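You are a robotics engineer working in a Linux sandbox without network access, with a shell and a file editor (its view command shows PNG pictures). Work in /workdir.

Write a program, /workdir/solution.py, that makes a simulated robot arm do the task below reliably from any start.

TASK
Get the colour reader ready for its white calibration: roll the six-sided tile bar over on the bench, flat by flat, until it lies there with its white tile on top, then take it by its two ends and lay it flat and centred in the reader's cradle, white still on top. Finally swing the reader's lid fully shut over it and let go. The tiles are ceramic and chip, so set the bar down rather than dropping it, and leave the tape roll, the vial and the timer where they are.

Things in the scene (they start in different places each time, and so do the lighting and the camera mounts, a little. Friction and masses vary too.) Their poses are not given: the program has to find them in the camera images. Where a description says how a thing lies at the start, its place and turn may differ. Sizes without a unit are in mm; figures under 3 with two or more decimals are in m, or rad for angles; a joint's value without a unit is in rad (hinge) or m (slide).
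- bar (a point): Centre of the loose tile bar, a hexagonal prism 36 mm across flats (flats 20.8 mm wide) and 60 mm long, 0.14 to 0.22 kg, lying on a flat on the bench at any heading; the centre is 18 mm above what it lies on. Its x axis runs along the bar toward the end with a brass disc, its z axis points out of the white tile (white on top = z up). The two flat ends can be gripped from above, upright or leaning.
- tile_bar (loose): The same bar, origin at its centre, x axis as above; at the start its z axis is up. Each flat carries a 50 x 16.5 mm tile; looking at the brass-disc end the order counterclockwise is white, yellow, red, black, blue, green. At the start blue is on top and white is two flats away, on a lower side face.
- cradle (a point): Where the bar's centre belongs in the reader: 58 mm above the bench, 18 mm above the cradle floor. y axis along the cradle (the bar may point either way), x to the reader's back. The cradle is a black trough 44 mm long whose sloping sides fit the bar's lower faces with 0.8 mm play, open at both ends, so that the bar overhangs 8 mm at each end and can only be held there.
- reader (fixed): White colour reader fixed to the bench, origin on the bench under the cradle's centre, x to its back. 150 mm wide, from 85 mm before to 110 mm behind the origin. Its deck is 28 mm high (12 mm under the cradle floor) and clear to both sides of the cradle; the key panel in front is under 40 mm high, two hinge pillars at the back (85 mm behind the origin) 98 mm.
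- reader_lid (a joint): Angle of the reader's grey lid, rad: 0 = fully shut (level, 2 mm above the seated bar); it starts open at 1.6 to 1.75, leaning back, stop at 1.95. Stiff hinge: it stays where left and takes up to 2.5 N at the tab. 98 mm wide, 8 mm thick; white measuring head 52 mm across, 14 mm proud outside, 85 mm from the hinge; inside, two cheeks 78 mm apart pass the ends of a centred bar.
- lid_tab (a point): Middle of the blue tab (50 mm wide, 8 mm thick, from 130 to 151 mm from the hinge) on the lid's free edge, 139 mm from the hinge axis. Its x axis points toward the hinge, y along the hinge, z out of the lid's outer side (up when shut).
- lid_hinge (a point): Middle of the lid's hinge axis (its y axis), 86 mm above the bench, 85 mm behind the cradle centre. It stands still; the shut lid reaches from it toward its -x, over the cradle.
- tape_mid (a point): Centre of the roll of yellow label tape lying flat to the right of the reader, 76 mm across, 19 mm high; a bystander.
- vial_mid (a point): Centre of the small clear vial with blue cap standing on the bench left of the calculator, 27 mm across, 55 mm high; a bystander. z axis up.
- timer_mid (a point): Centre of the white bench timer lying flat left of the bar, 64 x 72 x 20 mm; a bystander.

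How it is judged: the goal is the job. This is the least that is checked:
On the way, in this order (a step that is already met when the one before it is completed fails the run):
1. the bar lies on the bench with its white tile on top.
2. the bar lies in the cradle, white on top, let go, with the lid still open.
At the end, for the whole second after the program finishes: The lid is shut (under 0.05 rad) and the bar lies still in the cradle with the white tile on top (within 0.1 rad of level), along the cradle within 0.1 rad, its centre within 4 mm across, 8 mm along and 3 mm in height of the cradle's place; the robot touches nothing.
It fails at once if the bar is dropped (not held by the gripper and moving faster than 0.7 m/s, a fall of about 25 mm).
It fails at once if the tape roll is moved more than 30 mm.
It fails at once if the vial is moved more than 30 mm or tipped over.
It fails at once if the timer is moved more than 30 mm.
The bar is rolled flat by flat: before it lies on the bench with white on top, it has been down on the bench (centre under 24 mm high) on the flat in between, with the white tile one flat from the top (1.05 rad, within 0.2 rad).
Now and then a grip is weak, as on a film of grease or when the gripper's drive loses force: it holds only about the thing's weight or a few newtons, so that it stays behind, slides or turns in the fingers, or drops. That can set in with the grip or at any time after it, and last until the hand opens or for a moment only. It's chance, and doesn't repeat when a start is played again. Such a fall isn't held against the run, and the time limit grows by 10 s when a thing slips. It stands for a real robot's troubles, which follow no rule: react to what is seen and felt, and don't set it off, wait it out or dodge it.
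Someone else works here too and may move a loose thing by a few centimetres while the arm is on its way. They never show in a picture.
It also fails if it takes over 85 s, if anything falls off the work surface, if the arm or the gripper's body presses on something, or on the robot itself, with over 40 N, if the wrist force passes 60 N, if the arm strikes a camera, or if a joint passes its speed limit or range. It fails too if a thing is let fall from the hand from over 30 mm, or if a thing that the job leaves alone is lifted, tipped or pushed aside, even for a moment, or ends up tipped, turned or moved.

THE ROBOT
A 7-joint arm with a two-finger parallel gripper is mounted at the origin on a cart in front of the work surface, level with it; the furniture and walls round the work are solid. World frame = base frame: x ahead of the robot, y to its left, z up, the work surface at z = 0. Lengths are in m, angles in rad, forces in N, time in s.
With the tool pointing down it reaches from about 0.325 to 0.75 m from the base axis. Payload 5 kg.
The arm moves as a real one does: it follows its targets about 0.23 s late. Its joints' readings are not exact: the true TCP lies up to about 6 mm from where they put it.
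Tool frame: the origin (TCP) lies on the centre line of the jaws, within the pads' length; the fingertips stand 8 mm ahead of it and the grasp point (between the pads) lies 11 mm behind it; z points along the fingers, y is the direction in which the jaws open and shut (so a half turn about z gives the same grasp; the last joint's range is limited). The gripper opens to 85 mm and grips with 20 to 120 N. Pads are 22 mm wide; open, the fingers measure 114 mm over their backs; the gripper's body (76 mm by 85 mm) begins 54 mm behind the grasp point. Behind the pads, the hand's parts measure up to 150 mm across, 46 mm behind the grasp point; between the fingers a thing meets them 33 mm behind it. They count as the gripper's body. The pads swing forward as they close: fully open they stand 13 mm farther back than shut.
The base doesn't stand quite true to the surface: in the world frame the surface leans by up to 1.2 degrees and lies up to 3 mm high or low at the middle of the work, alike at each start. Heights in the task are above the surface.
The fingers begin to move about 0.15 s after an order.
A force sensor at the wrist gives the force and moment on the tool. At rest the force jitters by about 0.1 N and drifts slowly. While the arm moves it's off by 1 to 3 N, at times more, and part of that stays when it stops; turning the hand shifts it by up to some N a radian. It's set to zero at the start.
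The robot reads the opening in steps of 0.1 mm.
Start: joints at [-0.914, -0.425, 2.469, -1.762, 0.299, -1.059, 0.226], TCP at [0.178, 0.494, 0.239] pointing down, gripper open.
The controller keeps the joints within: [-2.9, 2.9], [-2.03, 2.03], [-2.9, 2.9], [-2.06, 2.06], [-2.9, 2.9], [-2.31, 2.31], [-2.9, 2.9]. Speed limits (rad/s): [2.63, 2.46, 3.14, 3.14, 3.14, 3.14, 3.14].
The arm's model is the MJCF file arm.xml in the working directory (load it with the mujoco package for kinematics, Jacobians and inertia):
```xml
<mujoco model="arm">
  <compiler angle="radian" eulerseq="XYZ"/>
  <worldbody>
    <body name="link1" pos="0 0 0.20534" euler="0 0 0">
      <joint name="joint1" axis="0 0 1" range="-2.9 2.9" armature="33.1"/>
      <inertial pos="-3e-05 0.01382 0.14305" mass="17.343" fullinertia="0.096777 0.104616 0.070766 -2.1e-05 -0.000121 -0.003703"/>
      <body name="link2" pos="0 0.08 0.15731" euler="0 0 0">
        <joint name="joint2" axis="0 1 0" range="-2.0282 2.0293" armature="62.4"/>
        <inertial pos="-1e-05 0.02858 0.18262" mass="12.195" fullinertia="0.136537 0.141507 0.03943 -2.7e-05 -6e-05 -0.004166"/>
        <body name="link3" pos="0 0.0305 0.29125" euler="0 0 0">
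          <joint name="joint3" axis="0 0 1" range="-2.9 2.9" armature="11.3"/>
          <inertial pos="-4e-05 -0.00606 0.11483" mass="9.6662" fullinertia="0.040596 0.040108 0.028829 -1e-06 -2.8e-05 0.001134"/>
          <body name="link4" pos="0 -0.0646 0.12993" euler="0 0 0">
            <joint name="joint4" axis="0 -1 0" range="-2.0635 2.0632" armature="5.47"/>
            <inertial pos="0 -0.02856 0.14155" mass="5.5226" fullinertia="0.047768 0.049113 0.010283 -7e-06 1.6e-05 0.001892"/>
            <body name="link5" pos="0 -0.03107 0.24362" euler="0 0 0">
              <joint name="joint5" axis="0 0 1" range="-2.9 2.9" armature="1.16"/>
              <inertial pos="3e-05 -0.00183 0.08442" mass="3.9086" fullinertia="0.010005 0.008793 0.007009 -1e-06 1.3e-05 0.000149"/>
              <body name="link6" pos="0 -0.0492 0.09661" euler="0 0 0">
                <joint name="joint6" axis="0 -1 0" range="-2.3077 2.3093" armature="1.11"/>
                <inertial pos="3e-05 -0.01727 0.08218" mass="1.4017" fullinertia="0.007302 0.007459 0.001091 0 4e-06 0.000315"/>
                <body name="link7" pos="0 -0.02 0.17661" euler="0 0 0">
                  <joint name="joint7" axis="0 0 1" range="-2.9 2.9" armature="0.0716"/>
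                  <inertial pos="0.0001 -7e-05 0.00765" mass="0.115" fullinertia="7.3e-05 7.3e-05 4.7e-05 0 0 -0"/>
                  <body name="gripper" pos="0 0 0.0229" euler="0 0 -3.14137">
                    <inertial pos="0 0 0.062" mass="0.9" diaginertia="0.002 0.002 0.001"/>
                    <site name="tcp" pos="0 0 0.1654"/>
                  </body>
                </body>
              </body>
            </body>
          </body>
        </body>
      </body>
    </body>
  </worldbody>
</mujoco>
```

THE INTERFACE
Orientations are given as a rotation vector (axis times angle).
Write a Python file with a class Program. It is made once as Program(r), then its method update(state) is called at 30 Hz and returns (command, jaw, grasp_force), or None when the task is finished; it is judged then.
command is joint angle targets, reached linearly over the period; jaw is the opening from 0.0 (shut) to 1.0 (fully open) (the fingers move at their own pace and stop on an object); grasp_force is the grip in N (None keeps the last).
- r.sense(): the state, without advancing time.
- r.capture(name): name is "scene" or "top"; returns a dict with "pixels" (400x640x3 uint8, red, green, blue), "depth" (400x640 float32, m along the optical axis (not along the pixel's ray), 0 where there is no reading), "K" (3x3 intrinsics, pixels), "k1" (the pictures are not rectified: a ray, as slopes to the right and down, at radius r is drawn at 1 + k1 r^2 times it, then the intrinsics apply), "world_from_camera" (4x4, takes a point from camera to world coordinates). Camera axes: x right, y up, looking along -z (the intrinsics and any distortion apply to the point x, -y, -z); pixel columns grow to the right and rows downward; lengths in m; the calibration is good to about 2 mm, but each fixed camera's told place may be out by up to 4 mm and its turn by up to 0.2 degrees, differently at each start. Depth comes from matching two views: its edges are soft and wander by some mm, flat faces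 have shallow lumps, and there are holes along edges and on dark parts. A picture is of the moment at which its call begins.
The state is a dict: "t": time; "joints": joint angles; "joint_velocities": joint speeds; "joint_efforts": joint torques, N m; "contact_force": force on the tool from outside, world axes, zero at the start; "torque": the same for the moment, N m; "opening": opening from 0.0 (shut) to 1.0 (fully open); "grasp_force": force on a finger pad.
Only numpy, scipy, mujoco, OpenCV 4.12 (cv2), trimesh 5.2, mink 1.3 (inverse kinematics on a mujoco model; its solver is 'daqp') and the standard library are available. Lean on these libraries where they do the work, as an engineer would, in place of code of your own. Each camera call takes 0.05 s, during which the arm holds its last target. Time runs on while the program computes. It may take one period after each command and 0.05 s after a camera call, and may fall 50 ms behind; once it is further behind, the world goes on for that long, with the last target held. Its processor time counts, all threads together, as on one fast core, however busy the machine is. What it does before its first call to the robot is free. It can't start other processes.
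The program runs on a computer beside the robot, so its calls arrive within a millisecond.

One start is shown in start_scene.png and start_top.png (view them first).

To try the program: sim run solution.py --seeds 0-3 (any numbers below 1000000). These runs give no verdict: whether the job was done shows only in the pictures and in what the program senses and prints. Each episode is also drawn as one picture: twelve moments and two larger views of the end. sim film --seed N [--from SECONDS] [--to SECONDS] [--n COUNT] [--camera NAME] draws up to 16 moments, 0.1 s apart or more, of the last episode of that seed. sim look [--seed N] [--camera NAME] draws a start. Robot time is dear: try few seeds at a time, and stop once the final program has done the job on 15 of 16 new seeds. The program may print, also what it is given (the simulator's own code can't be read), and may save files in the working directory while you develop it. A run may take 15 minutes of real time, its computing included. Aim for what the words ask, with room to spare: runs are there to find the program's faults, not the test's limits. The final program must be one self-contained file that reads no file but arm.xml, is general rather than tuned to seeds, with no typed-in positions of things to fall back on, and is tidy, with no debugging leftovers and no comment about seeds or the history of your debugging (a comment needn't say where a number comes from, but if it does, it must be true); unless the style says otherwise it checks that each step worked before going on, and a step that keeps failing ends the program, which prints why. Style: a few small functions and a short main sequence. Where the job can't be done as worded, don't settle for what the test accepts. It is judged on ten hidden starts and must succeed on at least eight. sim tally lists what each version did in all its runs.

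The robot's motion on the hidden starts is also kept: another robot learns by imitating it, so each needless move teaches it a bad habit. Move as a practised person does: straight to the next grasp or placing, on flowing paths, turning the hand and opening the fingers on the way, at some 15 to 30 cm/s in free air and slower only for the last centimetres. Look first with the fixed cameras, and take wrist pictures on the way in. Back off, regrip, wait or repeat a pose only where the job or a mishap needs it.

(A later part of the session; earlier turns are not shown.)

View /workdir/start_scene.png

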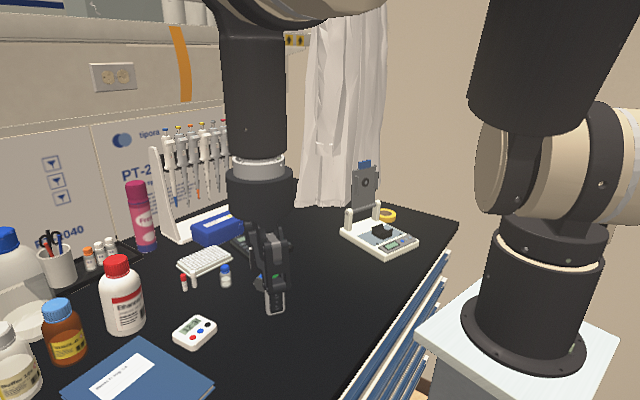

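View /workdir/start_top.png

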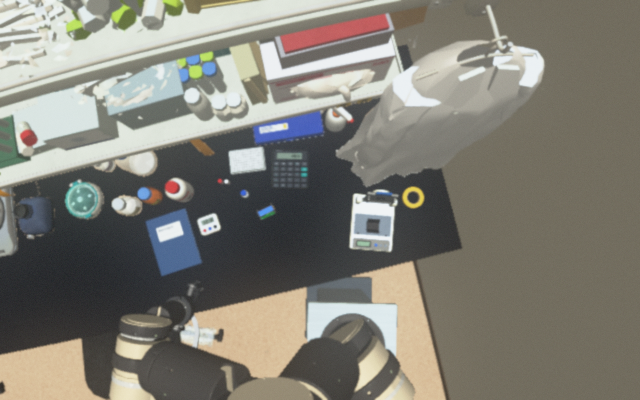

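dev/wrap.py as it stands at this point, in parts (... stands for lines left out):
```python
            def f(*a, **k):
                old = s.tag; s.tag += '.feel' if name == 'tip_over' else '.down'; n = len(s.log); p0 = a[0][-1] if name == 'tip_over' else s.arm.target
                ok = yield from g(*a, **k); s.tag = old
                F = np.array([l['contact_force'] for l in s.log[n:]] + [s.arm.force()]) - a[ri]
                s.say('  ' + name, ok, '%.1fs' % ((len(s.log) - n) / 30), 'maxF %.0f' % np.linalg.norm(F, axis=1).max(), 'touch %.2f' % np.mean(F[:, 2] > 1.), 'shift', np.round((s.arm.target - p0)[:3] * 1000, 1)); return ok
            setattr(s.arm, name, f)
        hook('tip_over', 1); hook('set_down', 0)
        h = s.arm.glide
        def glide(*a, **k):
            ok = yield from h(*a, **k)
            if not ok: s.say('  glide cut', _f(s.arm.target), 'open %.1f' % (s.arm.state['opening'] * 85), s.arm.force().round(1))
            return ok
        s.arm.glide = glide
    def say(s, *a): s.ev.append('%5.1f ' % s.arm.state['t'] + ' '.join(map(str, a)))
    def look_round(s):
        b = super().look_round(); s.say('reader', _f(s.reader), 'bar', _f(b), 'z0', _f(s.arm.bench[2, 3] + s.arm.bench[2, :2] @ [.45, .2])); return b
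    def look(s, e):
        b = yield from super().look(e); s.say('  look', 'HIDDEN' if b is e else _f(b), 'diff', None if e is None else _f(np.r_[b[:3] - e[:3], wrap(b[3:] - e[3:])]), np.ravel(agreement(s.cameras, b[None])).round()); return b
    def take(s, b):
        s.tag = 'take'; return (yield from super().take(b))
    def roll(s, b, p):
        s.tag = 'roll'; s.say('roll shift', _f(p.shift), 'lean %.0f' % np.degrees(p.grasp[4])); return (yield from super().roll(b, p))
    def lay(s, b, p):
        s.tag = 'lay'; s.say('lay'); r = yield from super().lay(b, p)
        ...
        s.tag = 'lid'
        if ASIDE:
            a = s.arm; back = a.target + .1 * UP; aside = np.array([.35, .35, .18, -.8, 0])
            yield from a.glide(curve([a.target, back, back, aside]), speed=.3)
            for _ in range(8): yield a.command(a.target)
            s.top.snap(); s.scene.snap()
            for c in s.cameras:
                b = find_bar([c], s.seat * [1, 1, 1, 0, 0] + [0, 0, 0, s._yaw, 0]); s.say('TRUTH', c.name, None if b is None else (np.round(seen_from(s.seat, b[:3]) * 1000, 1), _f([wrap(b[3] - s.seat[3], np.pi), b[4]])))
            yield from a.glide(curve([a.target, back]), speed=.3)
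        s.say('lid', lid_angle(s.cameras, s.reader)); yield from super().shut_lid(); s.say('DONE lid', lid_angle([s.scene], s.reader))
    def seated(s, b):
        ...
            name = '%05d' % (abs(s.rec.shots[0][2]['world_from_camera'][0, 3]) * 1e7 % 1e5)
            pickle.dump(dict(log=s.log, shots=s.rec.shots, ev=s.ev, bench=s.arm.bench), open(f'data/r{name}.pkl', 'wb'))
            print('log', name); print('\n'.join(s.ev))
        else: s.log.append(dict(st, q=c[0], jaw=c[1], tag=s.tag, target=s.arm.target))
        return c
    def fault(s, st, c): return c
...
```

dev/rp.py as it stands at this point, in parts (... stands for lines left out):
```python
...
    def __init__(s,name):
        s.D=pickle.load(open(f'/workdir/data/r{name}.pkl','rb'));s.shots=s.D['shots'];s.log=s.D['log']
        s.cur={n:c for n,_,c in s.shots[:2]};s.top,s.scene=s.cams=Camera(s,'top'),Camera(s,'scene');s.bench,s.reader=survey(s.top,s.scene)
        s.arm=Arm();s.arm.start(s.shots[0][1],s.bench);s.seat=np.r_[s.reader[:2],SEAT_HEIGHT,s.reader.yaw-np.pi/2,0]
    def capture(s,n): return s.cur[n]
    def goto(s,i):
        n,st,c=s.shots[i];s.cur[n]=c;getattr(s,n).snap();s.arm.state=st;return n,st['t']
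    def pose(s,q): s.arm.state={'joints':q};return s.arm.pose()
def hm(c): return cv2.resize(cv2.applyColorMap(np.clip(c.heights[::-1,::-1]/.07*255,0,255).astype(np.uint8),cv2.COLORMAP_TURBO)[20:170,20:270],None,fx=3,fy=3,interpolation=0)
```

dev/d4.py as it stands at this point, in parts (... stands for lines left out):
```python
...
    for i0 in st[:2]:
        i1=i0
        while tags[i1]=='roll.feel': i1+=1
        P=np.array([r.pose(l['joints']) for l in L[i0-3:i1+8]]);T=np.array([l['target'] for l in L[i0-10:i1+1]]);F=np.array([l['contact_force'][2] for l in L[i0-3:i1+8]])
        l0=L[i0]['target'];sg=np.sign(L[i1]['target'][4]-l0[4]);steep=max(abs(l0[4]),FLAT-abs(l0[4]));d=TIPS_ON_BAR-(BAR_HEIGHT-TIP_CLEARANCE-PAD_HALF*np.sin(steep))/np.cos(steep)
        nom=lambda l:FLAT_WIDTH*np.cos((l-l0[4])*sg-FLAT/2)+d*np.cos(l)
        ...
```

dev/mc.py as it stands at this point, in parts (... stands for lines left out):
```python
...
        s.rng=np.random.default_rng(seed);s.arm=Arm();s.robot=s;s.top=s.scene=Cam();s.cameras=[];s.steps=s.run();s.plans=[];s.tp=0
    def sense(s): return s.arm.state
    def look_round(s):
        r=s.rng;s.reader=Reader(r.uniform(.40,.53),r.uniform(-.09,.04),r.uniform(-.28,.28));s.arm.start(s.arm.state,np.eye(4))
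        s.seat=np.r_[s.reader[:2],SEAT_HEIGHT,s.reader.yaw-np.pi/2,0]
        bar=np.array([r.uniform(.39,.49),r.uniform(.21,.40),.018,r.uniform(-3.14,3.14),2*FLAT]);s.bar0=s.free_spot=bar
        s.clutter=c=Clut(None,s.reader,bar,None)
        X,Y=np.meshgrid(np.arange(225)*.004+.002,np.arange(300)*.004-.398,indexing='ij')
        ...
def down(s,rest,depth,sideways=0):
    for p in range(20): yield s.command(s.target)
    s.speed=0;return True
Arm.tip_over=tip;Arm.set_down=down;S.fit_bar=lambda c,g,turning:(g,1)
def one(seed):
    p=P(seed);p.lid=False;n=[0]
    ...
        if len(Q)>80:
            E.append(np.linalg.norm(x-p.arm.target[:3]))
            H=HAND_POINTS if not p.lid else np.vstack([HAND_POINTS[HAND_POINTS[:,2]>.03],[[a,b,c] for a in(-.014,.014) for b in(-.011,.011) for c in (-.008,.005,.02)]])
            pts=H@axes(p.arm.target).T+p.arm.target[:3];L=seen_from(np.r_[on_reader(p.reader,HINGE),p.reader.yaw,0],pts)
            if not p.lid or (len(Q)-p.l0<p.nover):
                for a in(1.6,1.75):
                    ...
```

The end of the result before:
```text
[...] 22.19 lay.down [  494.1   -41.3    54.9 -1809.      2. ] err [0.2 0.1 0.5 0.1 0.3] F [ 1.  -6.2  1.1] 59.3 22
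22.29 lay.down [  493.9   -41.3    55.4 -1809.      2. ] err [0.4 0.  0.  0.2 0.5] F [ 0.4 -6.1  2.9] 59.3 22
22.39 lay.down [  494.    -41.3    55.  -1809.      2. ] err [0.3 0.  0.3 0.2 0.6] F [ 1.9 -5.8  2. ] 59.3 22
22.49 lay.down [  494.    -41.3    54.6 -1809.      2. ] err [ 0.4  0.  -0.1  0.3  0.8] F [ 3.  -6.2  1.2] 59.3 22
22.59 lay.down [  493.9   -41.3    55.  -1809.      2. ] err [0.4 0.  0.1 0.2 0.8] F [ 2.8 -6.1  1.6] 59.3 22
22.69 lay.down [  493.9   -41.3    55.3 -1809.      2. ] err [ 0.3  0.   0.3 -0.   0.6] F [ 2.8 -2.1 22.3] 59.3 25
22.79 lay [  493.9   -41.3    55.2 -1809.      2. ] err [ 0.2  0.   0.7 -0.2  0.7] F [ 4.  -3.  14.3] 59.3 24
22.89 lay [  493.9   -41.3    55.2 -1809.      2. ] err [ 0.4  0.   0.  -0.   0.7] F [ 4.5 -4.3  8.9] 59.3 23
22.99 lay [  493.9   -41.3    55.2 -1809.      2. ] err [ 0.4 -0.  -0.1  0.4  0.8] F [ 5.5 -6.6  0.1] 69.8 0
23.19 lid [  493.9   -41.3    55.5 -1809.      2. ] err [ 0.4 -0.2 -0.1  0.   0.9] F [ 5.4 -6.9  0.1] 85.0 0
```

```bash
cd /workdir; cat > solution.py <<'E'
"""Roll the tile bar white side up, lay it in the reader's cradle and shut the lid.

Everything is worked out in the bench frame: the world frame tipped and raised so that the bench is z = 0.
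A pose is (x, y, z, yaw, roll). For the bar, yaw is the heading of its axis and roll is 0 with white on top.
For the hand, the point is the TCP, yaw is the heading of the jaws' travel and roll is its lean about that line.
"""
from collections import deque, namedtuple
from itertools import product

import cv2
import mink
import mujoco
import numpy as np
from scipy.interpolate import BPoly, make_interp_spline
from scipy.optimize import least_squares
from scipy.spatial.transform import Rotation

cv2.setNumThreads(1)

# The bar.
FLAT = np.pi / 3
BAR_LENGTH, BAR_HEIGHT, FLAT_WIDTH = 0.060, 0.018, 0.0208
ASKEW = 0.27                                        # a roll beyond this is more than the cameras' error
WHITE, YELLOW, RED, BLUE, GREEN = range(5)          # the black tile can't be told from the bench
TILE_ANGLES, TILE_AREA = FLAT * np.array([0, 1, 2, 4, 5]), 0.050 * 0.0165
TILE_TRUST = np.array([0.4, 1, 1, 1, 1])            # many other things are white
TILE_NORMALS = Rotation.from_rotvec(np.outer(TILE_ANGLES, [1, 0, 0])).apply([0, 0, 1])
TILE_POINTS = np.array([BAR_HEIGHT * normal + [along, 0, 0] + across * np.cross(normal, [1, 0, 0])
                        for normal in TILE_NORMALS
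                        for along, across in product(np.linspace(-0.023, 0.023, 10), (-0.0055, 0, 0.0055))])

# The reader, in its own frame.
CRADLE_FLOOR, SEAT_HEIGHT = 0.040, 0.058
CRADLE_SECTIONS = ([(0, 28), (21, 28), (21, 40), (0, 40)],              # (x, z) in mm: half the foot, one side
                   [(11.3, 40), (21, 40), (21.5, 51.5), (18, 51.5)])
HINGE = np.array([0.085, 0.0, 0.086])
TAB_RADIUS, LID_HALF, LID_WIDEST = 0.139, 0.004, 1.75

# The hand.
STROKE, PAD_HALF, GRIP = 0.085, 0.011, 20.0         # a light grip slips before the wrist is overloaded
TIPS_SHUT, TIPS_ON_BAR = 0.008, 0.003               # fingertips ahead of the TCP
TIP_CLEARANCE = 0.0095                              # between fingertips and bench while gripping
COUPLING_RADIUS, COUPLING_HEIGHT = 0.037, 0.14      # the round part behind the fingers
FINGERS = np.array([*product(np.linspace(-57, 57, 7), (-11, 11), (0, 18))]) / 1000
HAND = np.array([*product((-30, -10, 10, 30), (-20, 20), (0,)),         # the bar in it, knuckles, body
                 *product(np.linspace(-75, 75, 9), (-19, 0, 19), (38, 58)),
                 *product(np.linspace(-42, 42, 5), (-40, 0, 40), range(65, 300, 25))]) / 1000
WRIST = np.array([*product((-60, 0, 60), (-60, 0, 60), (310, 365))]) / 1000

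# The arm.
RATE, LAG_TICKS, STIFFNESS, SIDE_STIFFNESS = 30, 7, 28e3, 10e3          # stiffness in N/m
WRIST_LENGTH, WRIST_REACH = 0.365, (0.41, 0.735)
ELBOW_FORWARD = np.array([1.3, 0.7, -0.4, -1.6, 0.4, -1.0, 0.0])
UNFOLD_BULGE = np.array([[0.59, 0.3, -0.63, -0.55, -0.45, -0.22, 0.15],  # keeps the hand on course while unfolding
                         [0.72, 0.37, -0.25, 0.33, -1.05, -0.23, 0.68]])

# The moves.
TOUCH, PRESS, KNOCK = 5.0, 7.0, 25.0                # N: counts as contact; is kept up; stops a free move
APPROACH_SPEED, FEEL_SPEED, UNFOLD_TIME, ROLL_TIME = 0.08, 0.0035, 2.6, 2.6
HOVER = 0.05
ROOMS = ((0.012, 1.0), (0.008, 0.92), (0.004, 0.87), (0.0, 0.87))       # margin to clutter and jaw opening, best first
USUAL_LEANS, ODD_LEANS = np.radians([30, 20, 40]), np.radians([10, 50, 0])
SHIFTS = sorted((np.array([x, y, 0, yaw, 0]) * [0.03, 0.03, 0, 0.33, 0]
                 for x, y, yaw in product(range(-3, 4), range(-3, 4), range(-4, 5))),
                key=lambda shift: np.linalg.norm(shift * [1, 1, 0, 0.07, 0]))
UP = np.array([0.0, 0.0, 1.0, 0.0, 0.0])

Plan = namedtuple("Plan", "grasp jaw shift turn")   # hand pose, opening, change of the bar's pose, roll after that


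class Failure(Exception):
    """A step has failed for good."""


# ---------------------------------------------------------------- geometry

def wrap(angle, period=2 * np.pi):
    return (angle + period / 2) % period - period / 2


def axes(pose):
    """Rotation matrix of a pose, or of each in an array of poses."""
    yaw, roll = pose.T[3:]
    c, s, cr, sr = np.cos(yaw), np.sin(yaw), np.cos(roll), np.sin(roll)
    return np.array([[c, s, 0 * c], [-s * cr, c * cr, sr], [s * sr, -c * sr, cr]]).T


def placed(pose, points):
    """Points of a pose's frame in the bench frame."""
    return points @ axes(pose).T + pose[:3]


def seen_from(pose, points):
    """Points of the bench frame in a pose's frame."""
    return (points - pose[:3]) @ axes(pose)


def backed(pose, distance):
    """The pose moved along its own z axis; for the hand that is away from the fingertips."""
    return np.r_[placed(pose, [0, 0, distance]), pose[3:]]


def curve(*controls):
    """Poses along the Bezier curve with these control poses."""
    return BPoly(np.array(controls)[:, None], [0, 1])(np.linspace(0, 1, 60))


def carried(pose, start, end):
    """Where the hand goes when the bar in it goes from start to end, or the bar when the hand does."""
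    sense = np.sign(np.cos(pose[3] - start[3]))
    return np.r_[placed(end, seen_from(start, pose[:3])), pose[3:] + (end - start)[3:] * [1, sense]]


def rolled(bar, angle):
    """The bar after tipping over its lower edge by an angle of up to one flat."""
    ahead = -np.sign(angle) * np.array([-np.sin(bar[3]), np.cos(bar[3]), 0, 0, 0])
    tilt = abs(angle) - FLAT / 2
    return bar + FLAT_WIDTH * (0.5 + np.sin(tilt)) * ahead + [0, 0, FLAT_WIDTH * np.cos(tilt) - BAR_HEIGHT, 0, angle]


def on_bench(bar):
    return bar[2] < BAR_HEIGHT + 0.012


def flats_to_go(bar):
    """Signed number of flats that the bar has to be rolled for white to come on top."""
    return -round(wrap(bar[4]) / FLAT)


def same_place(seen, expected):
    """Whether two bar poses differ by no more than cameras and arm may disagree."""
    return np.linalg.norm((seen - expected)[:3]) < 0.014 and np.all(abs(wrap(seen - expected)[3:]) < 0.3)


# ---------------------------------------------------------------- seeing

class Camera:
    """A fixed camera and its latest picture, cropped to the work area."""

    def __init__(self, robot, name):
        self.robot, self.name = robot, name
        shot = robot.capture(name)
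        self.K, self.k1, self.pose = shot["K"].copy(), shot["k1"], shot["world_from_camera"].copy()
        u, v, _ = self.project(np.array([*product((0.27, 0.72), (-0.28, 0.65), (0.0, 0.25))]))
        left, top = max(int(u.min()), 0), max(int(v.min()), 0)
        self.window = np.s_[top:int(v.max()), left:int(u.max())]
        self.K[:2, 2] -= left, top
        rows, columns = np.indices(shot["depth"][self.window].shape, np.float32)
        slopes = cv2.undistortPoints(np.dstack([columns, rows]).reshape(-1, 1, 2), self.K, np.r_[self.k1, 0, 0, 0])
        self.rays = np.insert(slopes, 2, 1, axis=2).reshape(*rows.shape, 3) * np.float32([1, -1, -1])
        self.snap(shot)

    def snap(self, shot=None):
        """Take a picture; work out each pixel's point (NaN without depth) and its share of each tile colour."""
        shot = shot or self.robot.capture(self.name)
        self.pixels, depth = shot["pixels"][self.window], shot["depth"][self.window]
        self.depth = np.where(depth > 0, depth, np.float32("nan"))
        self.points = cv2.transform(self.rays * self.depth[..., None], self.pose[:3])
        r, g, b = cv2.split(self.pixels.astype(np.float32))
        low, high = cv2.min(cv2.min(r, g), b), cv2.max(cv2.max(r, g), b)
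        strength = np.vstack([2 * low - high - 40, cv2.min(r, g) - 1.5 * b, r - 1.6 * g,
                              b - 1.2 * cv2.max(r, g), g - 1.3 * cv2.max(r, b)]).clip(0)
        self.colours = (strength / cv2.dilate(strength, np.ones((5, 5))).clip(25)).reshape(5, *r.shape)

    def correct(self, transform):
        self.pose = transform @ self.pose
        self.points = cv2.transform(self.points, transform[:3])

    def project(self, points):
        """Column, row and depth of points."""
        x, y, z = np.moveaxis(np.float32((points - self.pose[:3, 3]) @ self.pose[:3, :3]), -1, 0)
        scale = (1 + self.k1 * (x * x + y * y) / (z * z)) / z
        (fx, _, cx), (_, fy, cy), _ = self.K.tolist()
        return np.float32(cx - fx * x * scale), np.float32(cy + fy * y * scale), -z

    def between(self, low, high):
        """Mask of the pixels that lie between two heights and within the arm's reach."""
        x, y, z = cv2.split(self.points)
        return (z > low) & (z < high) & (x > 0.25) & (x * x + y * y < 0.75 ** 2)


def rigid(shift, turn=(0, 0, 0)):
    transform = np.eye(4)
    transform[:3, :3], transform[:3, 3] = Rotation.from_rotvec(turn).as_matrix(), shift
    return transform


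def fit_bench(camera):
    """The bench's plane as (slope in x, slope in y, height at the origin)."""
    points = camera.points[camera.between(-0.02, 0.02) & (camera.pixels.max(-1) < 90)][::8]
    terms = np.c_[points[:, :2], np.ones(len(points))]
    return least_squares(lambda p: terms @ p - points[:, 2], np.zeros(3), loss="cauchy", f_scale=0.004).x


def plane_frame(plane):
    return rigid([0, 0, plane[2]], [plane[1], -plane[0], 0])


def plan_view(camera, reader, half):
    """The grey picture cast on the level of the cradle's floor, in the reader's frame, at 1 mm to a pixel."""
    x, y = np.meshgrid(*[np.arange(-half, half + 1) / 1000] * 2)
    u, v, _ = camera.project(placed(reader, np.dstack([x, y, np.full_like(x, CRADLE_FLOOR)])))
    return cv2.remap(camera.pixels.mean(-1, np.float32), u, v, cv2.INTER_CUBIC)


def find_reader(camera):
    """The reader, roughly: the dark hole in the largest light thing of deck height, turned as its edges run."""
    light = camera.pixels.min(-1) > 110
    _, labels, stats, _ = cv2.connectedComponentsWithStats(np.uint8(light & camera.between(0.015, 0.05)))
    if len(stats) < 2:
        raise Failure("the reader is not in sight")
    deck = np.uint8(labels == 1 + stats[1:, cv2.CC_STAT_AREA].argmax())
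    inside = cv2.fillConvexPoly(deck, cv2.convexHull(cv2.findNonZero(deck)), 1)
    cradle = cv2.erode(inside & ~light & camera.between(0.03, 0.065), np.ones((3, 3))) > 0
    if not cradle.any():
        raise Failure("the reader's cradle is not in sight")
    reader = np.r_[np.median(camera.points[cradle][:, :2], axis=0), np.zeros(3)]
    front = plan_view(camera, reader, 100)[:, :150]
    edges = cv2.Scharr(front, -1, 1, 0) + 1j * cv2.Scharr(front, -1, 0, 1)
    reader[3] = np.angle(np.sum(abs(edges) ** 2 * np.exp(4j * np.angle(edges)))) / 4
    return reader


def match_cradle(camera, reader):
    """Move a rough reader pose to where the cradle's dark silhouette fits the picture best."""
    half, search, zoom = 55, 20, 4
    eye, size = seen_from(reader, camera.pose[:3, 3]), 2 * half + 1
    shape = np.zeros((zoom * size, zoom * size), np.uint8)
    for section, side in product(CRADLE_SECTIONS, (1, -1)):
        corners = np.array([(side * x, y, z) for x, z in section for y in (-22, 22)]) / 1000
        cast = eye + (corners - eye) * (CRADLE_FLOOR - eye[2]) / (corners[:, 2:] - eye[2])
        cv2.fillConvexPoly(shape, cv2.convexHull(np.int32((cast[:, :2] * 1000 + size / 2) * zoom)), 255)
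    shape = cv2.GaussianBlur(np.float32(cv2.resize(shape, (size, size), interpolation=cv2.INTER_AREA)), (0, 0), 1.5)
    likeness = -cv2.matchTemplate(plan_view(camera, reader, half + search).clip(0, 150), shape, cv2.TM_CCOEFF_NORMED,
                                  mask=cv2.dilate(np.uint8(shape > 128), np.ones((13, 13))))
    _, best, _, place = cv2.minMaxLoc(np.nan_to_num(likeness, posinf=0, neginf=0))
    if best < 0.55:
        raise Failure(f"the cradle can't be made out in the {camera.name} camera")
    return np.r_[placed(reader, np.r_[np.subtract(place, search) / 1000, 0]), reader[3:]]


def survey(top, scene):
    """Bring both cameras into the bench frame. Returns that frame and the reader's pose."""
    planes = [fit_bench(camera) for camera in (top, scene)]
    for camera, plane in zip((top, scene), planes):
        camera.correct(np.linalg.inv(plane_frame(plane)))
    reader = match_cradle(top, find_reader(top))
    scene.correct(rigid((reader - match_cradle(scene, reader))[:3]))
    plane = np.mean(planes, axis=0)
    height = plane @ [0.47, 0.15, 1]                # at the middle of the work the bench is within 3 mm of zero
    return plane_frame(plane + [0, 0, np.clip(height, -0.003, 0.003) - height]), reader


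def hand_error(camera, hand):
    """How far sideways the hand is seen from where the joint readings put it; zero if it is hidden."""
    points = seen_from(hand, camera.points[camera.between(hand[2] + 0.04, hand[2] + 0.2)])
    points = points[(abs(points[:, 2] - COUPLING_HEIGHT) < 0.02) & (np.hypot(*points.T[:2]) < 0.06), :2]
    if len(points) < 150:
        return np.zeros(3)
    fit = least_squares(lambda error: np.hypot(*(points - error @ axes(hand)[:2, :2]).T) - COUPLING_RADIUS,
                        np.zeros(2), loss="cauchy", f_scale=0.0015, ftol=1e-3)
    return np.r_[fit.x, 0] * (np.mean(abs(fit.fun) < 0.003) > 0.7 and np.hypot(*fit.x) < 0.018)


def agreement(cameras, poses):
    """For each bar pose: a score of its fit, the pixels of its tiles that aren't hidden, and those that match."""
    turns = axes(poses).transpose(0, 2, 1)
    points, normals = TILE_POINTS @ turns + poses[:, None, :3], TILE_NORMALS @ turns
    tile = np.repeat(np.arange(5, dtype=np.int16), len(TILE_POINTS) // 5)
    score, shown, matched = np.zeros((3, len(poses)))
    for camera in cameras:
        sight = camera.pose[:3, 3] - poses[:, None, :3]
        spread = np.sum(normals * sight, -1).clip(0) / np.linalg.norm(sight, axis=-1) ** 3
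        weight = (spread * TILE_TRUST * TILE_AREA * camera.K[0, 0] ** 2 * 5 / len(tile))[:, tile]
        u, v, depth = camera.project(points)
        rows, columns = camera.depth.shape
        match = cv2.remap(camera.colours.reshape(-1, columns), u, v + rows * tile, cv2.INTER_LINEAR)
        gap = np.fmax(cv2.remap(camera.depth, u, v, cv2.INTER_NEAREST) - depth, -1)
        near = 1 / (1 + (gap / 0.012) ** 2)
        visible = np.where(gap > 0, 1, np.maximum(near, match * (gap > -0.03)))
        score += np.sum(weight * (2.3 * match * near - visible), 1)
        shown += np.sum(weight * (gap > -0.008), 1)
        matched += np.sum(weight * (gap > -0.008) * (gap < 0.025) * (match > 0.35), 1)
    return score, shown, matched


def fit_bar(cameras, guess, spread=(0.005, 0.005, 0.004, 0.08, 0.12)):
    """Refine a bar pose by a shrinking random search. Returns the pose and its score, which is 0 if it fits badly."""
    pose, spread, lying = guess.copy(), np.array(spread), on_bench(guess)
    if lying:
        pose[2], pose[4], spread[[2, 4]] = BAR_HEIGHT, FLAT * round(pose[4] / FLAT), 0
    random = np.random.default_rng(0)
    for shrink in 0.7 ** np.arange(7):
        steps = shrink * spread * random.standard_normal((24, 5))
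        trials = np.vstack([pose + steps, pose - steps])
        pose = trials[np.argsort(agreement(cameras, trials)[0])[-6:]].mean(0)
    (score,), (shown,), (matched,) = agreement(cameras, pose[None])
    return pose, score if matched > max(12, 0.72 * shown) and on_bench(pose) == lying else 0


def bar_guesses(camera):
    """Bar poses that would explain the coloured patches of about a tile's size."""
    area = camera.between(0.004, 0.13)
    for colour in (YELLOW, RED, BLUE, GREEN):
        _, labels, stats, _ = cv2.connectedComponentsWithStats(np.uint8(area & (camera.colours[colour] > 0.6)))
        for label in np.flatnonzero((stats[:, cv2.CC_STAT_AREA] > 8) & (stats[:, cv2.CC_STAT_AREA] < 400)):
            left, top, width, height = stats[label, :4]
            box = np.s_[top:top + height, left:left + width]
            points = camera.points[box][labels[box] == label]
            x, y = np.linalg.eigh(np.cov(points[:, :2].T))[1][:, 1]
            for yaw, tilt in product(np.arctan2(y, x) + [0, np.pi], np.arange(-2, 3) * FLAT):
                yield backed(np.r_[points.mean(0), yaw, tilt], -BAR_HEIGHT) - [0, 0, 0, 0, TILE_ANGLES[colour]]


def find_bar(cameras, expected=None):
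    """The bar's pose, or None if it isn't in sight."""
    fits = [] if expected is None else [fit_bar(cameras, expected)]
    if not (fits and fits[0][1] > 0 and same_place(fits[0][0], expected)):
        guesses = np.array([guess for camera in cameras for guess in bar_guesses(camera)])
        if len(guesses):
            fits += [fit_bar(cameras, guess) for guess in guesses[np.argsort(agreement(cameras, guesses)[0])[-4:]]]
    pose, score = max(fits, key=lambda fit: fit[1], default=(None, 0))
    return np.r_[pose[:4], wrap(pose[4])] if score > 0 else None


def lid_angle(cameras, reader):
    """The lid's angle from its blue tab, or None if the tab is hidden."""
    points = np.vstack([c.points[(c.colours[BLUE] > 0.7) & c.between(0.07, 0.25)] for c in cameras])
    x, y, z = (seen_from(reader, points) - HINGE).T
    tab = (abs(y) < 0.025) & (abs(np.hypot(x, z) - TAB_RADIUS) < 0.012)
    return np.median(np.arctan2(z[tab], -x[tab])) if tab.sum() > 15 else None


# ---------------------------------------------------------------- planning

class Clutter:
    """Height map of everything on the bench but the bar."""
    CELL, CORNER, SHAPE = 0.004, np.array([0.0, -0.4]), np.array([225, 300])

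    def __init__(self, camera, reader, bar, hand):
        self.heights = np.zeros(self.SHAPE, np.float32)
        self.update(camera, bar, hand, below=0.4)
        for front, side, height in ((0.072, 0.075, 0.1), (0.066, 0.05, 0.24)):     # pillars and lid may be hidden
            block = np.mgrid[front:0.115:0.002, -side:side:0.002, 0:1].reshape(3, -1).T
            self.heights[self.cells(placed(reader, block))] = height

    def cells(self, points):
        index = np.int32((points[..., :2] - self.CORNER) / self.CELL).clip(0, self.SHAPE - 1)
        return index[..., 0], index[..., 1]

    def update(self, camera, bar, hand, below=0.075):
        """Enter what the camera sees; what it can't see stays as it was."""
        raw = np.nan_to_num(camera.points[..., 2], nan=1.0)
        sharp, smooth = cv2.medianBlur(raw, 3), cv2.medianBlur(raw, 5)
        seen = (cv2.dilate(sharp, np.ones((9, 9))) < below) & (raw < below)         # depth smears round tall things
        heights = np.where(smooth > 0.008, cv2.dilate(sharp, np.ones((3, 3))), 0)
        points = np.c_[camera.points[seen][:, :2], heights[seen]]
        on_bar = np.all(abs(seen_from(bar * [1, 1, 1, 1, 0], points)[:, :2]) < [0.042, 0.033], axis=1)
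        on_hand = np.all(abs(seen_from(hand, points) - [0, 0, 0.2]) < [0.1, 0.06, 0.225], axis=1)
        points = points[~on_bar & ~on_hand]
        fresh = np.full(self.SHAPE, -1, np.float32)
        np.maximum.at(fresh, self.cells(points), points[:, 2])
        self.heights = np.where(fresh > -1, fresh, self.heights)

    def test(self, margin, jaw):
        """A function that tells whether hand and wrist keep a margin from everything at all of some poses."""
        size = 2 * round(margin / self.CELL) + 1
        tops = cv2.dilate(self.heights, cv2.getStructuringElement(cv2.MORPH_ELLIPSE, (size, size)))
        tops = np.where(tops > 0, tops + margin, -1)
        body = np.vstack([FINGERS * [1 - (1 - jaw) * STROKE / 0.114, 1, 1], HAND, WRIST])

        def clear(poses):
            poses = np.reshape(poses, (-1, 5))
            turns = axes(poses)
            points = body @ turns.transpose(0, 2, 1) + poses[:, None, :3]
            left = np.cross(turns[..., 2], poses[:, :3] * [1, 1, 0]) / np.hypot(poses[:, :1], poses[:, 1:2])
            points = np.hstack([points, points[:, -len(WRIST):] + 0.08 * left[:, None]])   # the wrist juts out
            return np.all(points[..., 2] > tops[self.cells(points)])
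        return clear


def wrist_turn(pose):
    """Roughly the last joint's angle at a hand pose."""
    return np.arctan2(pose[1], pose[0]) - np.pi / 2 - 0.25 - pose[3]


def within_reach(poses):
    radii = [np.hypot(*backed(pose, WRIST_LENGTH)[:2]) for pose in poses]
    return WRIST_REACH[0] < min(radii) and max(radii) < WRIST_REACH[1] and all(abs(wrist_turn(p)) < 2 for p in poses)


def facing(pose, hand):
    """Of a hand pose and its half turn, which grips alike, the one that suits the wrist and is near the hand."""
    half_turns = round((0.7 * wrist_turn(pose) + 0.3 * (hand[3] - pose[3])) / np.pi)
    return np.r_[pose[:3], pose[3] + half_turns * np.pi, pose[4] * (-1) ** half_turns]


def grasp_pose(bar, hand, lean=0.0, turn=0.0):
    """Hand pose on the bar's ends, leaning against a coming turn, as deep as the fingertips' clearance allows."""
    steepest = max(lean, abs(turn) - lean)
    depth = (BAR_HEIGHT - TIP_CLEARANCE - PAD_HALF * np.sin(steepest)) / np.cos(steepest)
    return facing(backed(np.r_[bar[:4], -np.sign(turn) * lean], TIPS_ON_BAR - depth), hand)


def can_roll(bar, grasp, turn, clear):
    """Whether the bar can be rolled in this grasp, and on to white and picked up without being shifted."""
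    poses = [carried(grasp, bar, rolled(bar, share * turn)) for share in (0, 0.33, 0.67, 1)]
    if not (within_reach(poses) and clear(poses)):
        return False
    bar = rolled(bar, turn)
    if flats_to_go(bar) == 0:
        return clear([grasp_pose(bar, grasp)])
    return any(can_roll(bar, grasp_pose(bar, grasp, lean, turn), turn, clear) for lean in USUAL_LEANS)


def plan_roll(bar, hand, clutter, earlier):
    """Roll the bar where it lies or, if reach or clutter forbid that, after the least shift and turn."""
    turn = FLAT * np.sign(flats_to_go(bar))
    choices = [(room, leans, SHIFTS) for room, leans in product(ROOMS, (USUAL_LEANS, ODD_LEANS))]
    if earlier and earlier.turn:                    # keep to the plan under way if it is still good
        choices.insert(0, ((0.008, earlier.jaw), [abs(earlier.grasp[4])], [earlier.shift]))
    for (margin, jaw), leans, shifts in choices:
        clear, roomy = clutter.test(margin, jaw), clutter.test(max(margin, 0.008), 1.0)
        grasps = [grasp_pose(bar, hand, lean, turn) for lean in leans]
        grasps = [grasp for grasp in grasps if within_reach([grasp]) and clear([grasp, backed(grasp, HOVER)])]
        for shift, grasp in product(shifts, grasps):
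            there = carried(grasp, bar, bar + shift)
            if can_roll(bar + shift, there, turn, roomy) and clear(np.linspace(grasp, there, 5)):
                return Plan(grasp, jaw, shift, turn)
    raise Failure("there is no room to roll the bar")


def shift_to(spot, bar, hand):
    """The change of pose that brings the bar to a spot, whichever way round suits the wrist."""
    return np.r_[(spot - bar)[:3], facing(spot, hand)[3] - hand[3], 0]


def route(start, end, clutter):
    """The lowest and straightest arch from one hand pose to another that clears the clutter."""
    clear, middle = clutter.test(*ROOMS[0]), np.r_[(start + end)[:4] / 2, start[4]]
    inward = -np.r_[middle[:2], 0, 0, 0] / np.hypot(*middle[:2])
    for rise, bow in product((0.0, 0.04, 0.08), (0.0, 0.07, 0.15)):
        path = curve(start, backed(start, 0.8 * max(end[2] - start[2], 0) + rise), middle + rise * UP + bow * inward,
                     backed(end, 0.02 + rise), end)
        if clear([pose for pose in path[::3] if min(np.hypot(*(pose - p)[:2]) for p in (start, end)) > 0.02]):
            break
    return path


def lid_push(reader, angle):
    """Hand pose with the front edge of the shut fingertips on the tab, leaning to keep the wrist from the shelf."""
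    lid = np.r_[placed(reader, HINGE), reader[3] - np.pi / 2, -angle]
    edge = np.r_[placed(lid, [0, -(TAB_RADIUS + 0.007 - 0.007 * angle), LID_HALF]), lid[3], 0.21 * angle]
    return np.r_[placed(edge, [0, PAD_HALF, TIPS_SHUT]), edge[3:]]


def over_lid(start, behind):
    """Path up in front of the lid, over its tab and down behind it."""
    top = behind[2] + 0.075
    return curve(start, np.r_[start[:2], top - 0.05, start[3:]], np.r_[start[:2], top, behind[3], 0],
                 behind + 0.075 * UP, behind + 0.045 * UP, behind)


# ---------------------------------------------------------------- moving

class Arm:
    """Moves the hand. Its motions are generators that yield one command per period."""
    TOOL = np.array([[0.0, 1, 0], [1, 0, 0], [0, 0, -1]])           # the tool's axes in the frame of a hand pose

    def __init__(self):
        model = mujoco.MjModel.from_xml_path("arm.xml")
        self.solved, self.measured = mink.Configuration(model, ELBOW_FORWARD), mink.Configuration(model)
        self.tcp_task = mink.FrameTask("tcp", "site", position_cost=1.0, orientation_cost=0.3)
        self.elbow_task = mink.PostureTask(model, cost=[0, 0, 0.02, 0, 0, 0, 0], gain=0.03)
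        self.elbow_task.set_target(ELBOW_FORWARD)
        self.limits = [mink.ConfigurationLimit(model, min_distance_from_limits=0.03)]
        self.jaw, self.speed, self.ticks = 1.0, 0.0, 0
        self.tared_at, self.drift_sums = None, np.c_[0.5 * np.eye(3), np.zeros(3)]

    def start(self, bench):
        """The arm starts folded backward, in which it can't reach in close; it unfolds during its first move."""
        self.bench = bench
        self.target = self.pose()
        self.folded = self.state["joints"] - self.solve(self.target, steps=60)

    def sense(self, state):
        """Take in a state. The force sensor's offset turns with the hand; it is learnt while the hand is empty."""
        self.state = state
        self.measured.update(state["joints"])
        self.tcp = self.measured.get_transform_frame_to_world("tcp", "site").as_matrix()
        self.tared_at = self.tcp if self.tared_at is None else self.tared_at
        turned = (self.tcp - self.tared_at)[:3, :3]
        if state["opening"] > 0.8:
            self.drift_sums += turned.T @ np.c_[turned, state["contact_force"]]
        self.force = state["contact_force"] - turned @ np.linalg.solve(self.drift_sums[:, :3], self.drift_sums[:, 3])

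    def pose(self):
        """The hand's pose by the joint readings."""
        tcp = np.linalg.solve(self.bench, self.tcp)
        yaw, _, lean = Rotation.from_matrix(tcp[:3, :3] @ self.TOOL).as_euler("ZYX")
        near = self.target[3] if self.ticks else 0.0
        return np.r_[tcp[:3, 3], near + wrap(yaw - near), lean]

    def allow_for(self, error):
        """From now on take the hand to be this far from where the joint readings put it."""
        self.bench, self.target = self.bench @ rigid(-error), self.target + np.r_[error, 0, 0]

    def holding(self):
        return abs(self.state["opening"] * STROKE - BAR_LENGTH) < 0.004

    def solve(self, pose, steps=2):
        tcp = np.eye(4)
        tcp[:3, :3], tcp[:3, 3] = axes(pose) @ self.TOOL, pose[:3]
        self.tcp_task.set_target(mink.SE3.from_matrix(self.bench @ tcp))
        for _ in range(steps):
            step = mink.solve_ik(self.solved, [self.tcp_task, self.elbow_task], 1.0, "daqp", 2e-4, limits=self.limits)
            self.solved.integrate_inplace(step / max(1, abs(step).max() / 0.038), 1.0)
        return self.solved.q

    def command(self, pose):
        self.target, self.ticks = pose, self.ticks + 1
        share = ease(min(self.ticks / RATE / UNFOLD_TIME, 1.0))
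        still_folded = (1 - share) * (self.folded + 3 * share * np.array([1 - share, share]) @ UNFOLD_BULGE)
        return self.solve(pose) + still_folded, self.jaw, GRIP

    def glide(self, path, speed=0.22, end_speed=0.0, carrying=False):
        """Follow a path smoothly. Returns False if a knock or the loss of the bar cuts it short."""
        distance = np.r_[0, np.cumsum(np.linalg.norm(np.diff(path, axis=0) * [1, 1, 1, 0.1, 0.3], axis=1) + 1e-9)]
        length = distance[-1]
        ticks = max(round(RATE * (length / speed + 0.45)), round(RATE * UNFOLD_TIME) - self.ticks)
        first, last = np.minimum([self.speed, end_speed], 2 * length * RATE / ticks)
        timing = BPoly.from_derivatives([0, ticks / RATE], [[0, first, 0], [length, last, 0]])
        self.speed = 0.0
        for tick, pose in enumerate(make_interp_spline(distance, path, k=1)(timing(np.arange(1, ticks + 1) / RATE))):
            if tick <= 2 * LAG_TICKS:               # until then the arm may still press on what it is leaving
                rest = self.force
            if np.linalg.norm(self.force - rest) > KNOCK:
                self.target = self.pose()
                return False
            if carrying and not self.holding():
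                return False
            yield self.command(pose)
        self.speed = last
        return True

    def tip_over(self, path, rest):
        """Follow a pose per period, raised or lowered so that what is held stays lightly on the bench."""
        heights, lifts, levels = (deque([first] * LAG_TICKS, LAG_TICKS) for first in (path[0][2], 0.0, 0.0))
        for pose in path:
            load, trailing = (self.force - rest)[2], self.pose()[2] - heights[0]
            if load > TOUCH:                        # what is felt now stems from the oldest command
                level = lifts[0] + max(load / STIFFNESS, trailing)
                lift = level + np.clip(level - levels[0], 0, 0.001) - PRESS / STIFFNESS
            else:                                   # sink, unless the hand is only trailing above its target
                level = min(levels[-1], lifts[0] + trailing)
                lift = lifts[-1] - FEEL_SPEED / RATE * (trailing < 0.0005)
            for history, value in ((heights, pose[2] + lift), (lifts, lift), (levels, level)):
                history.append(value)
            yield self.command(pose + lift * UP)

    def set_down(self, rest, depth, sideways=np.zeros(5)):
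        """Sink until the hand rests on something, giving way along `sideways`. False if nothing is met in `depth`."""
        start, resting, self.speed = self.target, 0, 0.0
        shifts = deque([(0.0, 0.0)] * LAG_TICKS, LAG_TICKS)
        for _ in range(6 * RATE):
            load, push = np.array([UP[:3], sideways[:3]]) @ (self.force - rest)
            resting = resting + 1 if load > max(TOUCH, 2 * abs(push)) else 0
            if resting > 3 or shifts[0][0] < -depth:
                break
            lift = shifts[0][0] + (load - PRESS) / STIFFNESS if load > PRESS else shifts[-1][0] - FEEL_SPEED / RATE
            side = shifts[0][1] + push / SIDE_STIFFNESS if abs(push) > 2 else shifts[-1][1]
            shifts.append((lift, side))
            yield self.command(start + lift * UP + side * sideways)
        return resting > 3

    def set_jaw(self, jaw):
        """Move the fingers and wait until they stand on the bar or are clear of it."""
        self.jaw = jaw
        for _ in range(RATE):
            yield self.command(self.target)
            opening, force = self.state["opening"], self.state["grasp_force"]
            if (opening > 0.82) if jaw else (force > GRIP / 2 or opening < 0.6):
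                return


def ease(time):
    return time * time * (3 - 2 * time)


# ---------------------------------------------------------------- the job

class Program:
    def __init__(self, robot):
        self.robot, self.arm = robot, Arm()
        self.top, self.scene = self.cameras = Camera(robot, "top"), Camera(robot, "scene")
        self.steps = self.run()

    def update(self, state):
        self.arm.sense(state)
        try:
            return next(self.steps, None)
        except Failure as failure:
            print("Stopped:", failure)
            return None

    def run(self):
        bar = self.look_round()
        for _ in range(10):
            bar, plan = yield from self.take(bar)
            bar = yield from (self.roll(bar, plan) if plan.turn else self.lay(bar, plan.shift))
            if self.seated(bar):
                yield from self.shut_lid()
                return
        raise Failure("the bar keeps slipping and is still not in the cradle")

    def look_round(self):
        """Find the bench, the reader, the bar and the clutter."""
        bench, self.reader = survey(self.top, self.scene)
        self.arm.start(bench)
        self.seat = self.reader + [0, 0, SEAT_HEIGHT, -np.pi / 2, 0]
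        bar = self.free_spot = find_bar(self.cameras)
        if bar is None:
            raise Failure("the bar is not in sight")
        self.clutter = Clutter(self.top, self.reader, bar, self.arm.target)
        return bar

    def snap_hand(self):
        """Take a picture from the side, and the joint readings of the same moment."""
        self.arm.sense(self.robot.sense())
        self.scene.snap()

    def look(self, expected):
        """Find the bar afresh. If it is neither seen nor hidden where expected, draw the arm out of the way."""
        for azimuth in (0.5, 1.0, None):
            self.top.snap()
            self.snap_hand()
            bar = find_bar(self.cameras, expected)
            if bar is not None:
                return bar
            if expected is not None and agreement(self.cameras, expected[None])[1][0] < 25:
                return expected
            if azimuth is None:
                raise Failure("the bar is lost from sight")
            aside = np.array([0.45 * np.cos(azimuth), 0.45 * np.sin(azimuth), 0.18, azimuth - np.pi / 2, 0])
            yield from self.arm.glide(route(self.arm.target, aside, self.clutter))

    def plan(self, bar, earlier):
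        """What to do next with the bar: roll it, put it in the cradle, or first bring it back to the bench."""
        if flats_to_go(bar) and on_bench(bar):
            return plan_roll(bar, self.arm.target, self.clutter, earlier)
        grasp = grasp_pose(bar, self.arm.target)
        jaw = next((jaw for margin, jaw in ROOMS if self.clutter.test(margin, jaw)([grasp])), ROOMS[-1][1])
        return Plan(grasp, jaw, shift_to(self.seat if abs(wrap(bar[4])) < ASKEW else self.free_spot, bar, grasp), 0)

    def straddling(self, bar):
        """Whether the fingers stand at both ends of the bar."""
        hand = self.arm.target
        return np.all(abs(seen_from(hand, bar[:3])) < [0.01, 0.03, 0.02]) and abs(wrap(hand[3] - bar[3], np.pi)) < 0.15

    def approach(self, bar, plan):
        """Come in above the bar and look again at it and at the hand. Returns the bar and the plan as they are now."""
        arm = self.arm
        for _ in range(4):
            yield from arm.glide(route(arm.target, backed(plan.grasp, HOVER), self.clutter), end_speed=APPROACH_SPEED)
            bar = yield from self.look(bar)
            arm.allow_for(hand_error(self.scene, arm.pose()))
            self.clutter.update(self.top, bar, arm.pose())
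            plan = self.plan(bar, plan)
            arm.jaw = plan.jaw
            if np.all(abs(backed(plan.grasp, HOVER) - arm.target) < [0.05, 0.05, 0.02, 0.5, 0.4]):
                return bar, plan
            arm.speed = 0.0
        raise Failure("the bar doesn't stay put")

    def take(self, bar):
        """Grip the bar by its ends, after checking that it lies as thought. Returns the bar and the plan for it."""
        arm = self.arm
        for _ in range(5):
            plan = self.plan(bar, None)
            arm.jaw = plan.jaw
            if self.straddling(bar):
                arrived = yield from arm.glide(curve(arm.target, plan.grasp))
            else:
                bar, plan = yield from self.approach(bar, plan)
                way_in = curve(arm.target, *(backed(plan.grasp, share * HOVER) for share in (0.95, 0.8, 0)))
                arrived = yield from arm.glide(way_in, speed=0.12)
            if arrived:
                expected, bar = bar, (yield from self.look(bar))
                if not (same_place(bar, expected) and self.straddling(expected)):
                    continue
                self.rest = arm.force
                yield from arm.set_jaw(0.0)
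                if arm.holding():
                    return expected, plan
                yield from arm.set_jaw(plan.jaw)
            yield from arm.glide(curve(arm.target, backed(arm.target, HOVER)))
            bar = yield from self.look(bar)
        raise Failure("the bar can't be gripped")

    def roll(self, bar, plan):
        """Tip the bar over its edge on to the next flat and let go. The look before the next grip checks it."""
        arm, spot = self.arm, bar + plan.shift
        hand = arm.target + max(arm.pose()[2] - arm.target[2], 0) * UP
        if plan.shift.any():
            there = carried(hand, bar, spot) + 0.002 * UP
            yield from arm.glide(curve(hand, hand + 0.01 * UP, there + 0.006 * UP, there), speed=0.08, carrying=True)
            hand = hand + 0.002 * UP
        if arm.holding():
            angles = plan.turn * ease(np.linspace(0, 1, round(ROLL_TIME * RATE)))
            yield from arm.tip_over([carried(hand, bar, rolled(spot, angle)) for angle in angles], self.rest)
            yield from arm.set_down(self.rest, depth=0.008)
        yield from arm.set_jaw(1.0)
        self.free_spot = rolled(spot, plan.turn)
        return self.free_spot

    def lay(self, bar, shift):
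        """Carry the bar over, line it up by eye, set it down by feel, let go and see how it lies."""
        arm, spot, start = self.arm, bar + shift, self.arm.target
        path = route(start, carried(start, bar, spot + 0.034 * UP), self.clutter)
        done = yield from arm.glide(path, end_speed=APPROACH_SPEED / 2, carrying=True)
        if done:
            self.snap_hand()
            held = carried(bar, start, arm.pose())
            seen = find_bar([self.scene], held)
            if seen is not None and abs(wrap(seen[4])) > ASKEW and not on_bench(spot):     # it turned in the fingers
                held = carried(seen, arm.pose(), arm.target)
                return (yield from self.lay(held, shift_to(self.free_spot, held, arm.target)))
            if seen is not None:
                held, _ = fit_bar([self.scene], np.r_[seen[:3], held[3:]], spread=(0.003, 0.003, 0.003, 0, 0))
            low = np.r_[(arm.pose() + spot - held)[:3], arm.target[3:]] + 0.005 * UP
            path = curve(arm.target, low + 0.02 * UP, low)
            done = yield from arm.glide(path, speed=0.06, end_speed=FEEL_SPEED, carrying=True)
        if done:
            across = np.array([-np.sin(spot[3]), np.cos(spot[3]), 0, 0, 0])
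            done = yield from arm.set_down(arm.force, depth=0.012, sideways=across)
        yield from arm.set_jaw(1.0)
        return (yield from self.look(spot if done else None))

    def seated(self, bar):
        return (np.all(abs(seen_from(self.seat, bar[:3])) < [0.006, 0.007, 0.006])
                and abs(wrap(bar[3] - self.seat[3], np.pi)) < 0.15 and abs(wrap(bar[4])) < ASKEW)

    def shut_lid(self):
        """Reach over the lid, draw it forward and down with the shut fingertips, press it home and let go."""
        arm, angle = self.arm, lid_angle(self.cameras, self.reader)
        for _ in range(3):
            widest = LID_WIDEST if angle is None else min(angle + 0.04, LID_WIDEST)
            arc = np.array([lid_push(self.reader, angle) for angle in np.linspace(widest + 0.16, 0.045, 40)])
            for command in arm.glide(over_lid(arm.target, arc[0])):
                arm.jaw = 0.0 if arm.target[2] > 0.13 else arm.jaw
                yield command
            home = yield from arm.glide(arc, speed=0.15, end_speed=FEEL_SPEED)
            home = home and (yield from arm.set_down(arm.force, depth=0.016))
            yield from arm.glide(curve(arm.target, arm.target + 0.06 * UP))
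            self.scene.snap()
            angle = lid_angle([self.scene], self.reader)
            if home and angle is not None and angle < 0.07:
                return
        raise Failure("the lid won't shut")
E
python - <<'E'
w=open('/workdir/dev/wrap.py').read()
w=w.replace("s.arm.force()","s.arm.force").replace("_f(s.reader)","_f(s.reader[[0,1,3]])").replace("'lean %.0f' % np.degrees(p.grasp[4]))","'lean %.0f' % np.degrees(p.grasp[4]), 'jaw', p.jaw)")
w=w.replace("curve([a.target, back, back, aside])","curve(a.target, back, back, aside)").replace("curve([a.target, back])","curve(a.target, back)")
w=w.replace("np.array([l['contact_force'] for l in s.log[n:]]","np.array([l['force'] for l in s.log[n:]]").replace("dict(st, q=c[0],","dict(st, force=s.arm.force, bench=s.arm.bench, q=c[0],")
w=w.replace("        h = s.arm.glide","        al = s.arm.allow_for\n        s.arm.allow_for = lambda e: (s.say('  hand error', _f(e)), al(e))\n        h = s.arm.glide")
open('/workdir/dev/wrap.py','w').write(w)
r=open('/workdir/dev/rp.py').read()
r=r.replace("s.arm.start(s.shots[0][1],s.bench);s.seat=np.r_[s.reader[:2],SEAT_HEIGHT,s.reader.yaw-np.pi/2,0]","s.arm.sense(s.shots[0][1]);s.arm.start(s.bench);s.seat=s.reader+[0,0,SEAT_HEIGHT,-np.pi/2,0]").replace("s.arm.state=st;","s.arm.sense(st);s.arm.bench=s.D['bench'];").replace("s.arm.state={'joints':q};","s.arm.sense({'joints':q,'opening':0,'contact_force':np.zeros(3)});s.arm.bench=s.D['bench'];")
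open('/workdir/dev/rp.py','w').write(r)
d=open('/workdir/dev/d4.py').read().replace("l['contact_force']","l['force']");open('/workdir/dev/d4.py','w').write(d)
m=open('/workdir/dev/mc.py').read()
m=m.replace("s.reader=Reader(r.uniform(.40,.53),r.uniform(-.09,.04),r.uniform(-.28,.28));s.arm.start(s.arm.state,np.eye(4))","s.reader=np.array([r.uniform(.40,.53),r.uniform(-.09,.04),0,r.uniform(-.28,.28),0]);s.arm.start(np.eye(4))").replace("s.reader.yaw","s.reader[3]").replace("p.reader.yaw","p.reader[3]").replace("on_reader","placed").replace("lambda c,g,turning:(g,1)","lambda c,g,spread:(g,1);S.hand_error=lambda c,h:np.zeros(3);HAND_POINTS=np.vstack([FINGERS,HAND,WRIST])")
m=m.replace("bar=np.array([r.uniform(.39,.49),r.uniform(.21,.40)","bar=np.array([r.uniform(.38,.50),r.uniform(.19,.41)").replace(">.07 and",">.066 and")
open('/workdir/dev/mc.py','w').write(m)
E
cd dev; OMP_NUM_THREADS=1 OPENBLAS_NUM_THREADS=1 python mc.py 200 | head -32
```

```text
[]
T [22.9  23.37 24.33 25.   25.73 26.37]
v [1.68 1.7  1.79 1.85 1.96 2.22]
vj [2. 2. 2. 2. 6. 6.]
vt [ 0.77  0.8   0.8   0.87  9.14 12.97]
acc [ 4.06  4.07  4.3   6.26 12.15 36.4 ]
err [0.   0.   0.02 0.03 0.06 0.15]
q7 [0.79 1.01 2.09 2.25 2.44 2.74]
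q4 [1.85 1.86 1.93 1.97 2.03 2.1 ]
q6 [0.   0.13 0.57 0.63 0.7  0.77]
q3 [-0.78 -0.73 -0.6  -0.57 -0.53 -0.49]
q3x [-0.26 -0.24 -0.19 -0.17 -0.13  0.21]
shift [ 0.    0.    0.   30.   42.43 84.85]
turn [-0.99 -0.66  0.    0.33  0.66  0.99]
lean [ 0. 10. 30. 30. 40. 50.]
shift2 [0.   0.   0.   0.   0.   0.33]
tp [0.   0.   0.01 0.02 0.06 0.11]
cl [ 9.84 17.4  26.77 26.77 26.77 26.77]
lidc [12.41 12.41 12.41 12.41 12.41 12.41]
shelf [ 26.2   39.67  70.14  88.82 106.47 136.15]
shelfl [ 26.66  32.9   79.04 112.73 142.8  157.1 ]
tsh [ 1.53  1.83 17.98 19.33 20.7  22.33]
moved 0.53
{'seed': 32.0, 'done': 1.0, 'T': 23.4, 'v': 1.7, 'vj': 2.0, 'vt': 0.8, 'acc': 36.4, 'err': 0.06, 'q7': 1.75, 'q4': 1.97, 'q6': 0.56, 'q3': -0.58, 'q3x': -0.26, 'shift': 0.0, 'turn': 0.0, 'lean': 40.0, 'shift2': 0.0, 'tp': 0.01, 'cl': 22.36, 'lidc': 12.41, 'shelf': 93.79, 'shelfl': 129.4, 'tsh': 1.53}
{'seed': 69.0, 'done': 1.0, 'T': 24.87, 'v': 1.75, 'vj': 2.0, 'vt': 0.8, 'acc': 26.43, 'err': 0.01, 'q7': 1.16, 'q4': 1.88, 'q6': 0.22, 'q3': -0.67, 'q3x': -0.21, 'shift': 0.0, 'turn': -0.66, 'lean': 30.0, 'shift2': 0.0, 'tp': 0.01, 'cl': 24.23, 'lidc': 12.41, 'shelf': 44.01, 'shelfl': 78.28, 'tsh': 1.67}
{'seed': 193.0, 'done': 1.0, 'T': 23.67, 'v': 2.22, 'vj': 6.0, 'vt': 1.63, 'acc': 4.52, 'err': 0.07, 'q7': 2.49, 'q4': 2.1, 'q6': 0.6, 'q3': -0.61, 'q3x': -0.14, 'shift': 0.0, 'turn': 0.0, 'lean': 30.0, 'shift2': 0.0, 'tp': 0.0, 'cl': 24.28, 'lidc': 12.41, 'shelf': 95.32, 'shelfl': 86.3, 'tsh': 18.47}
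```

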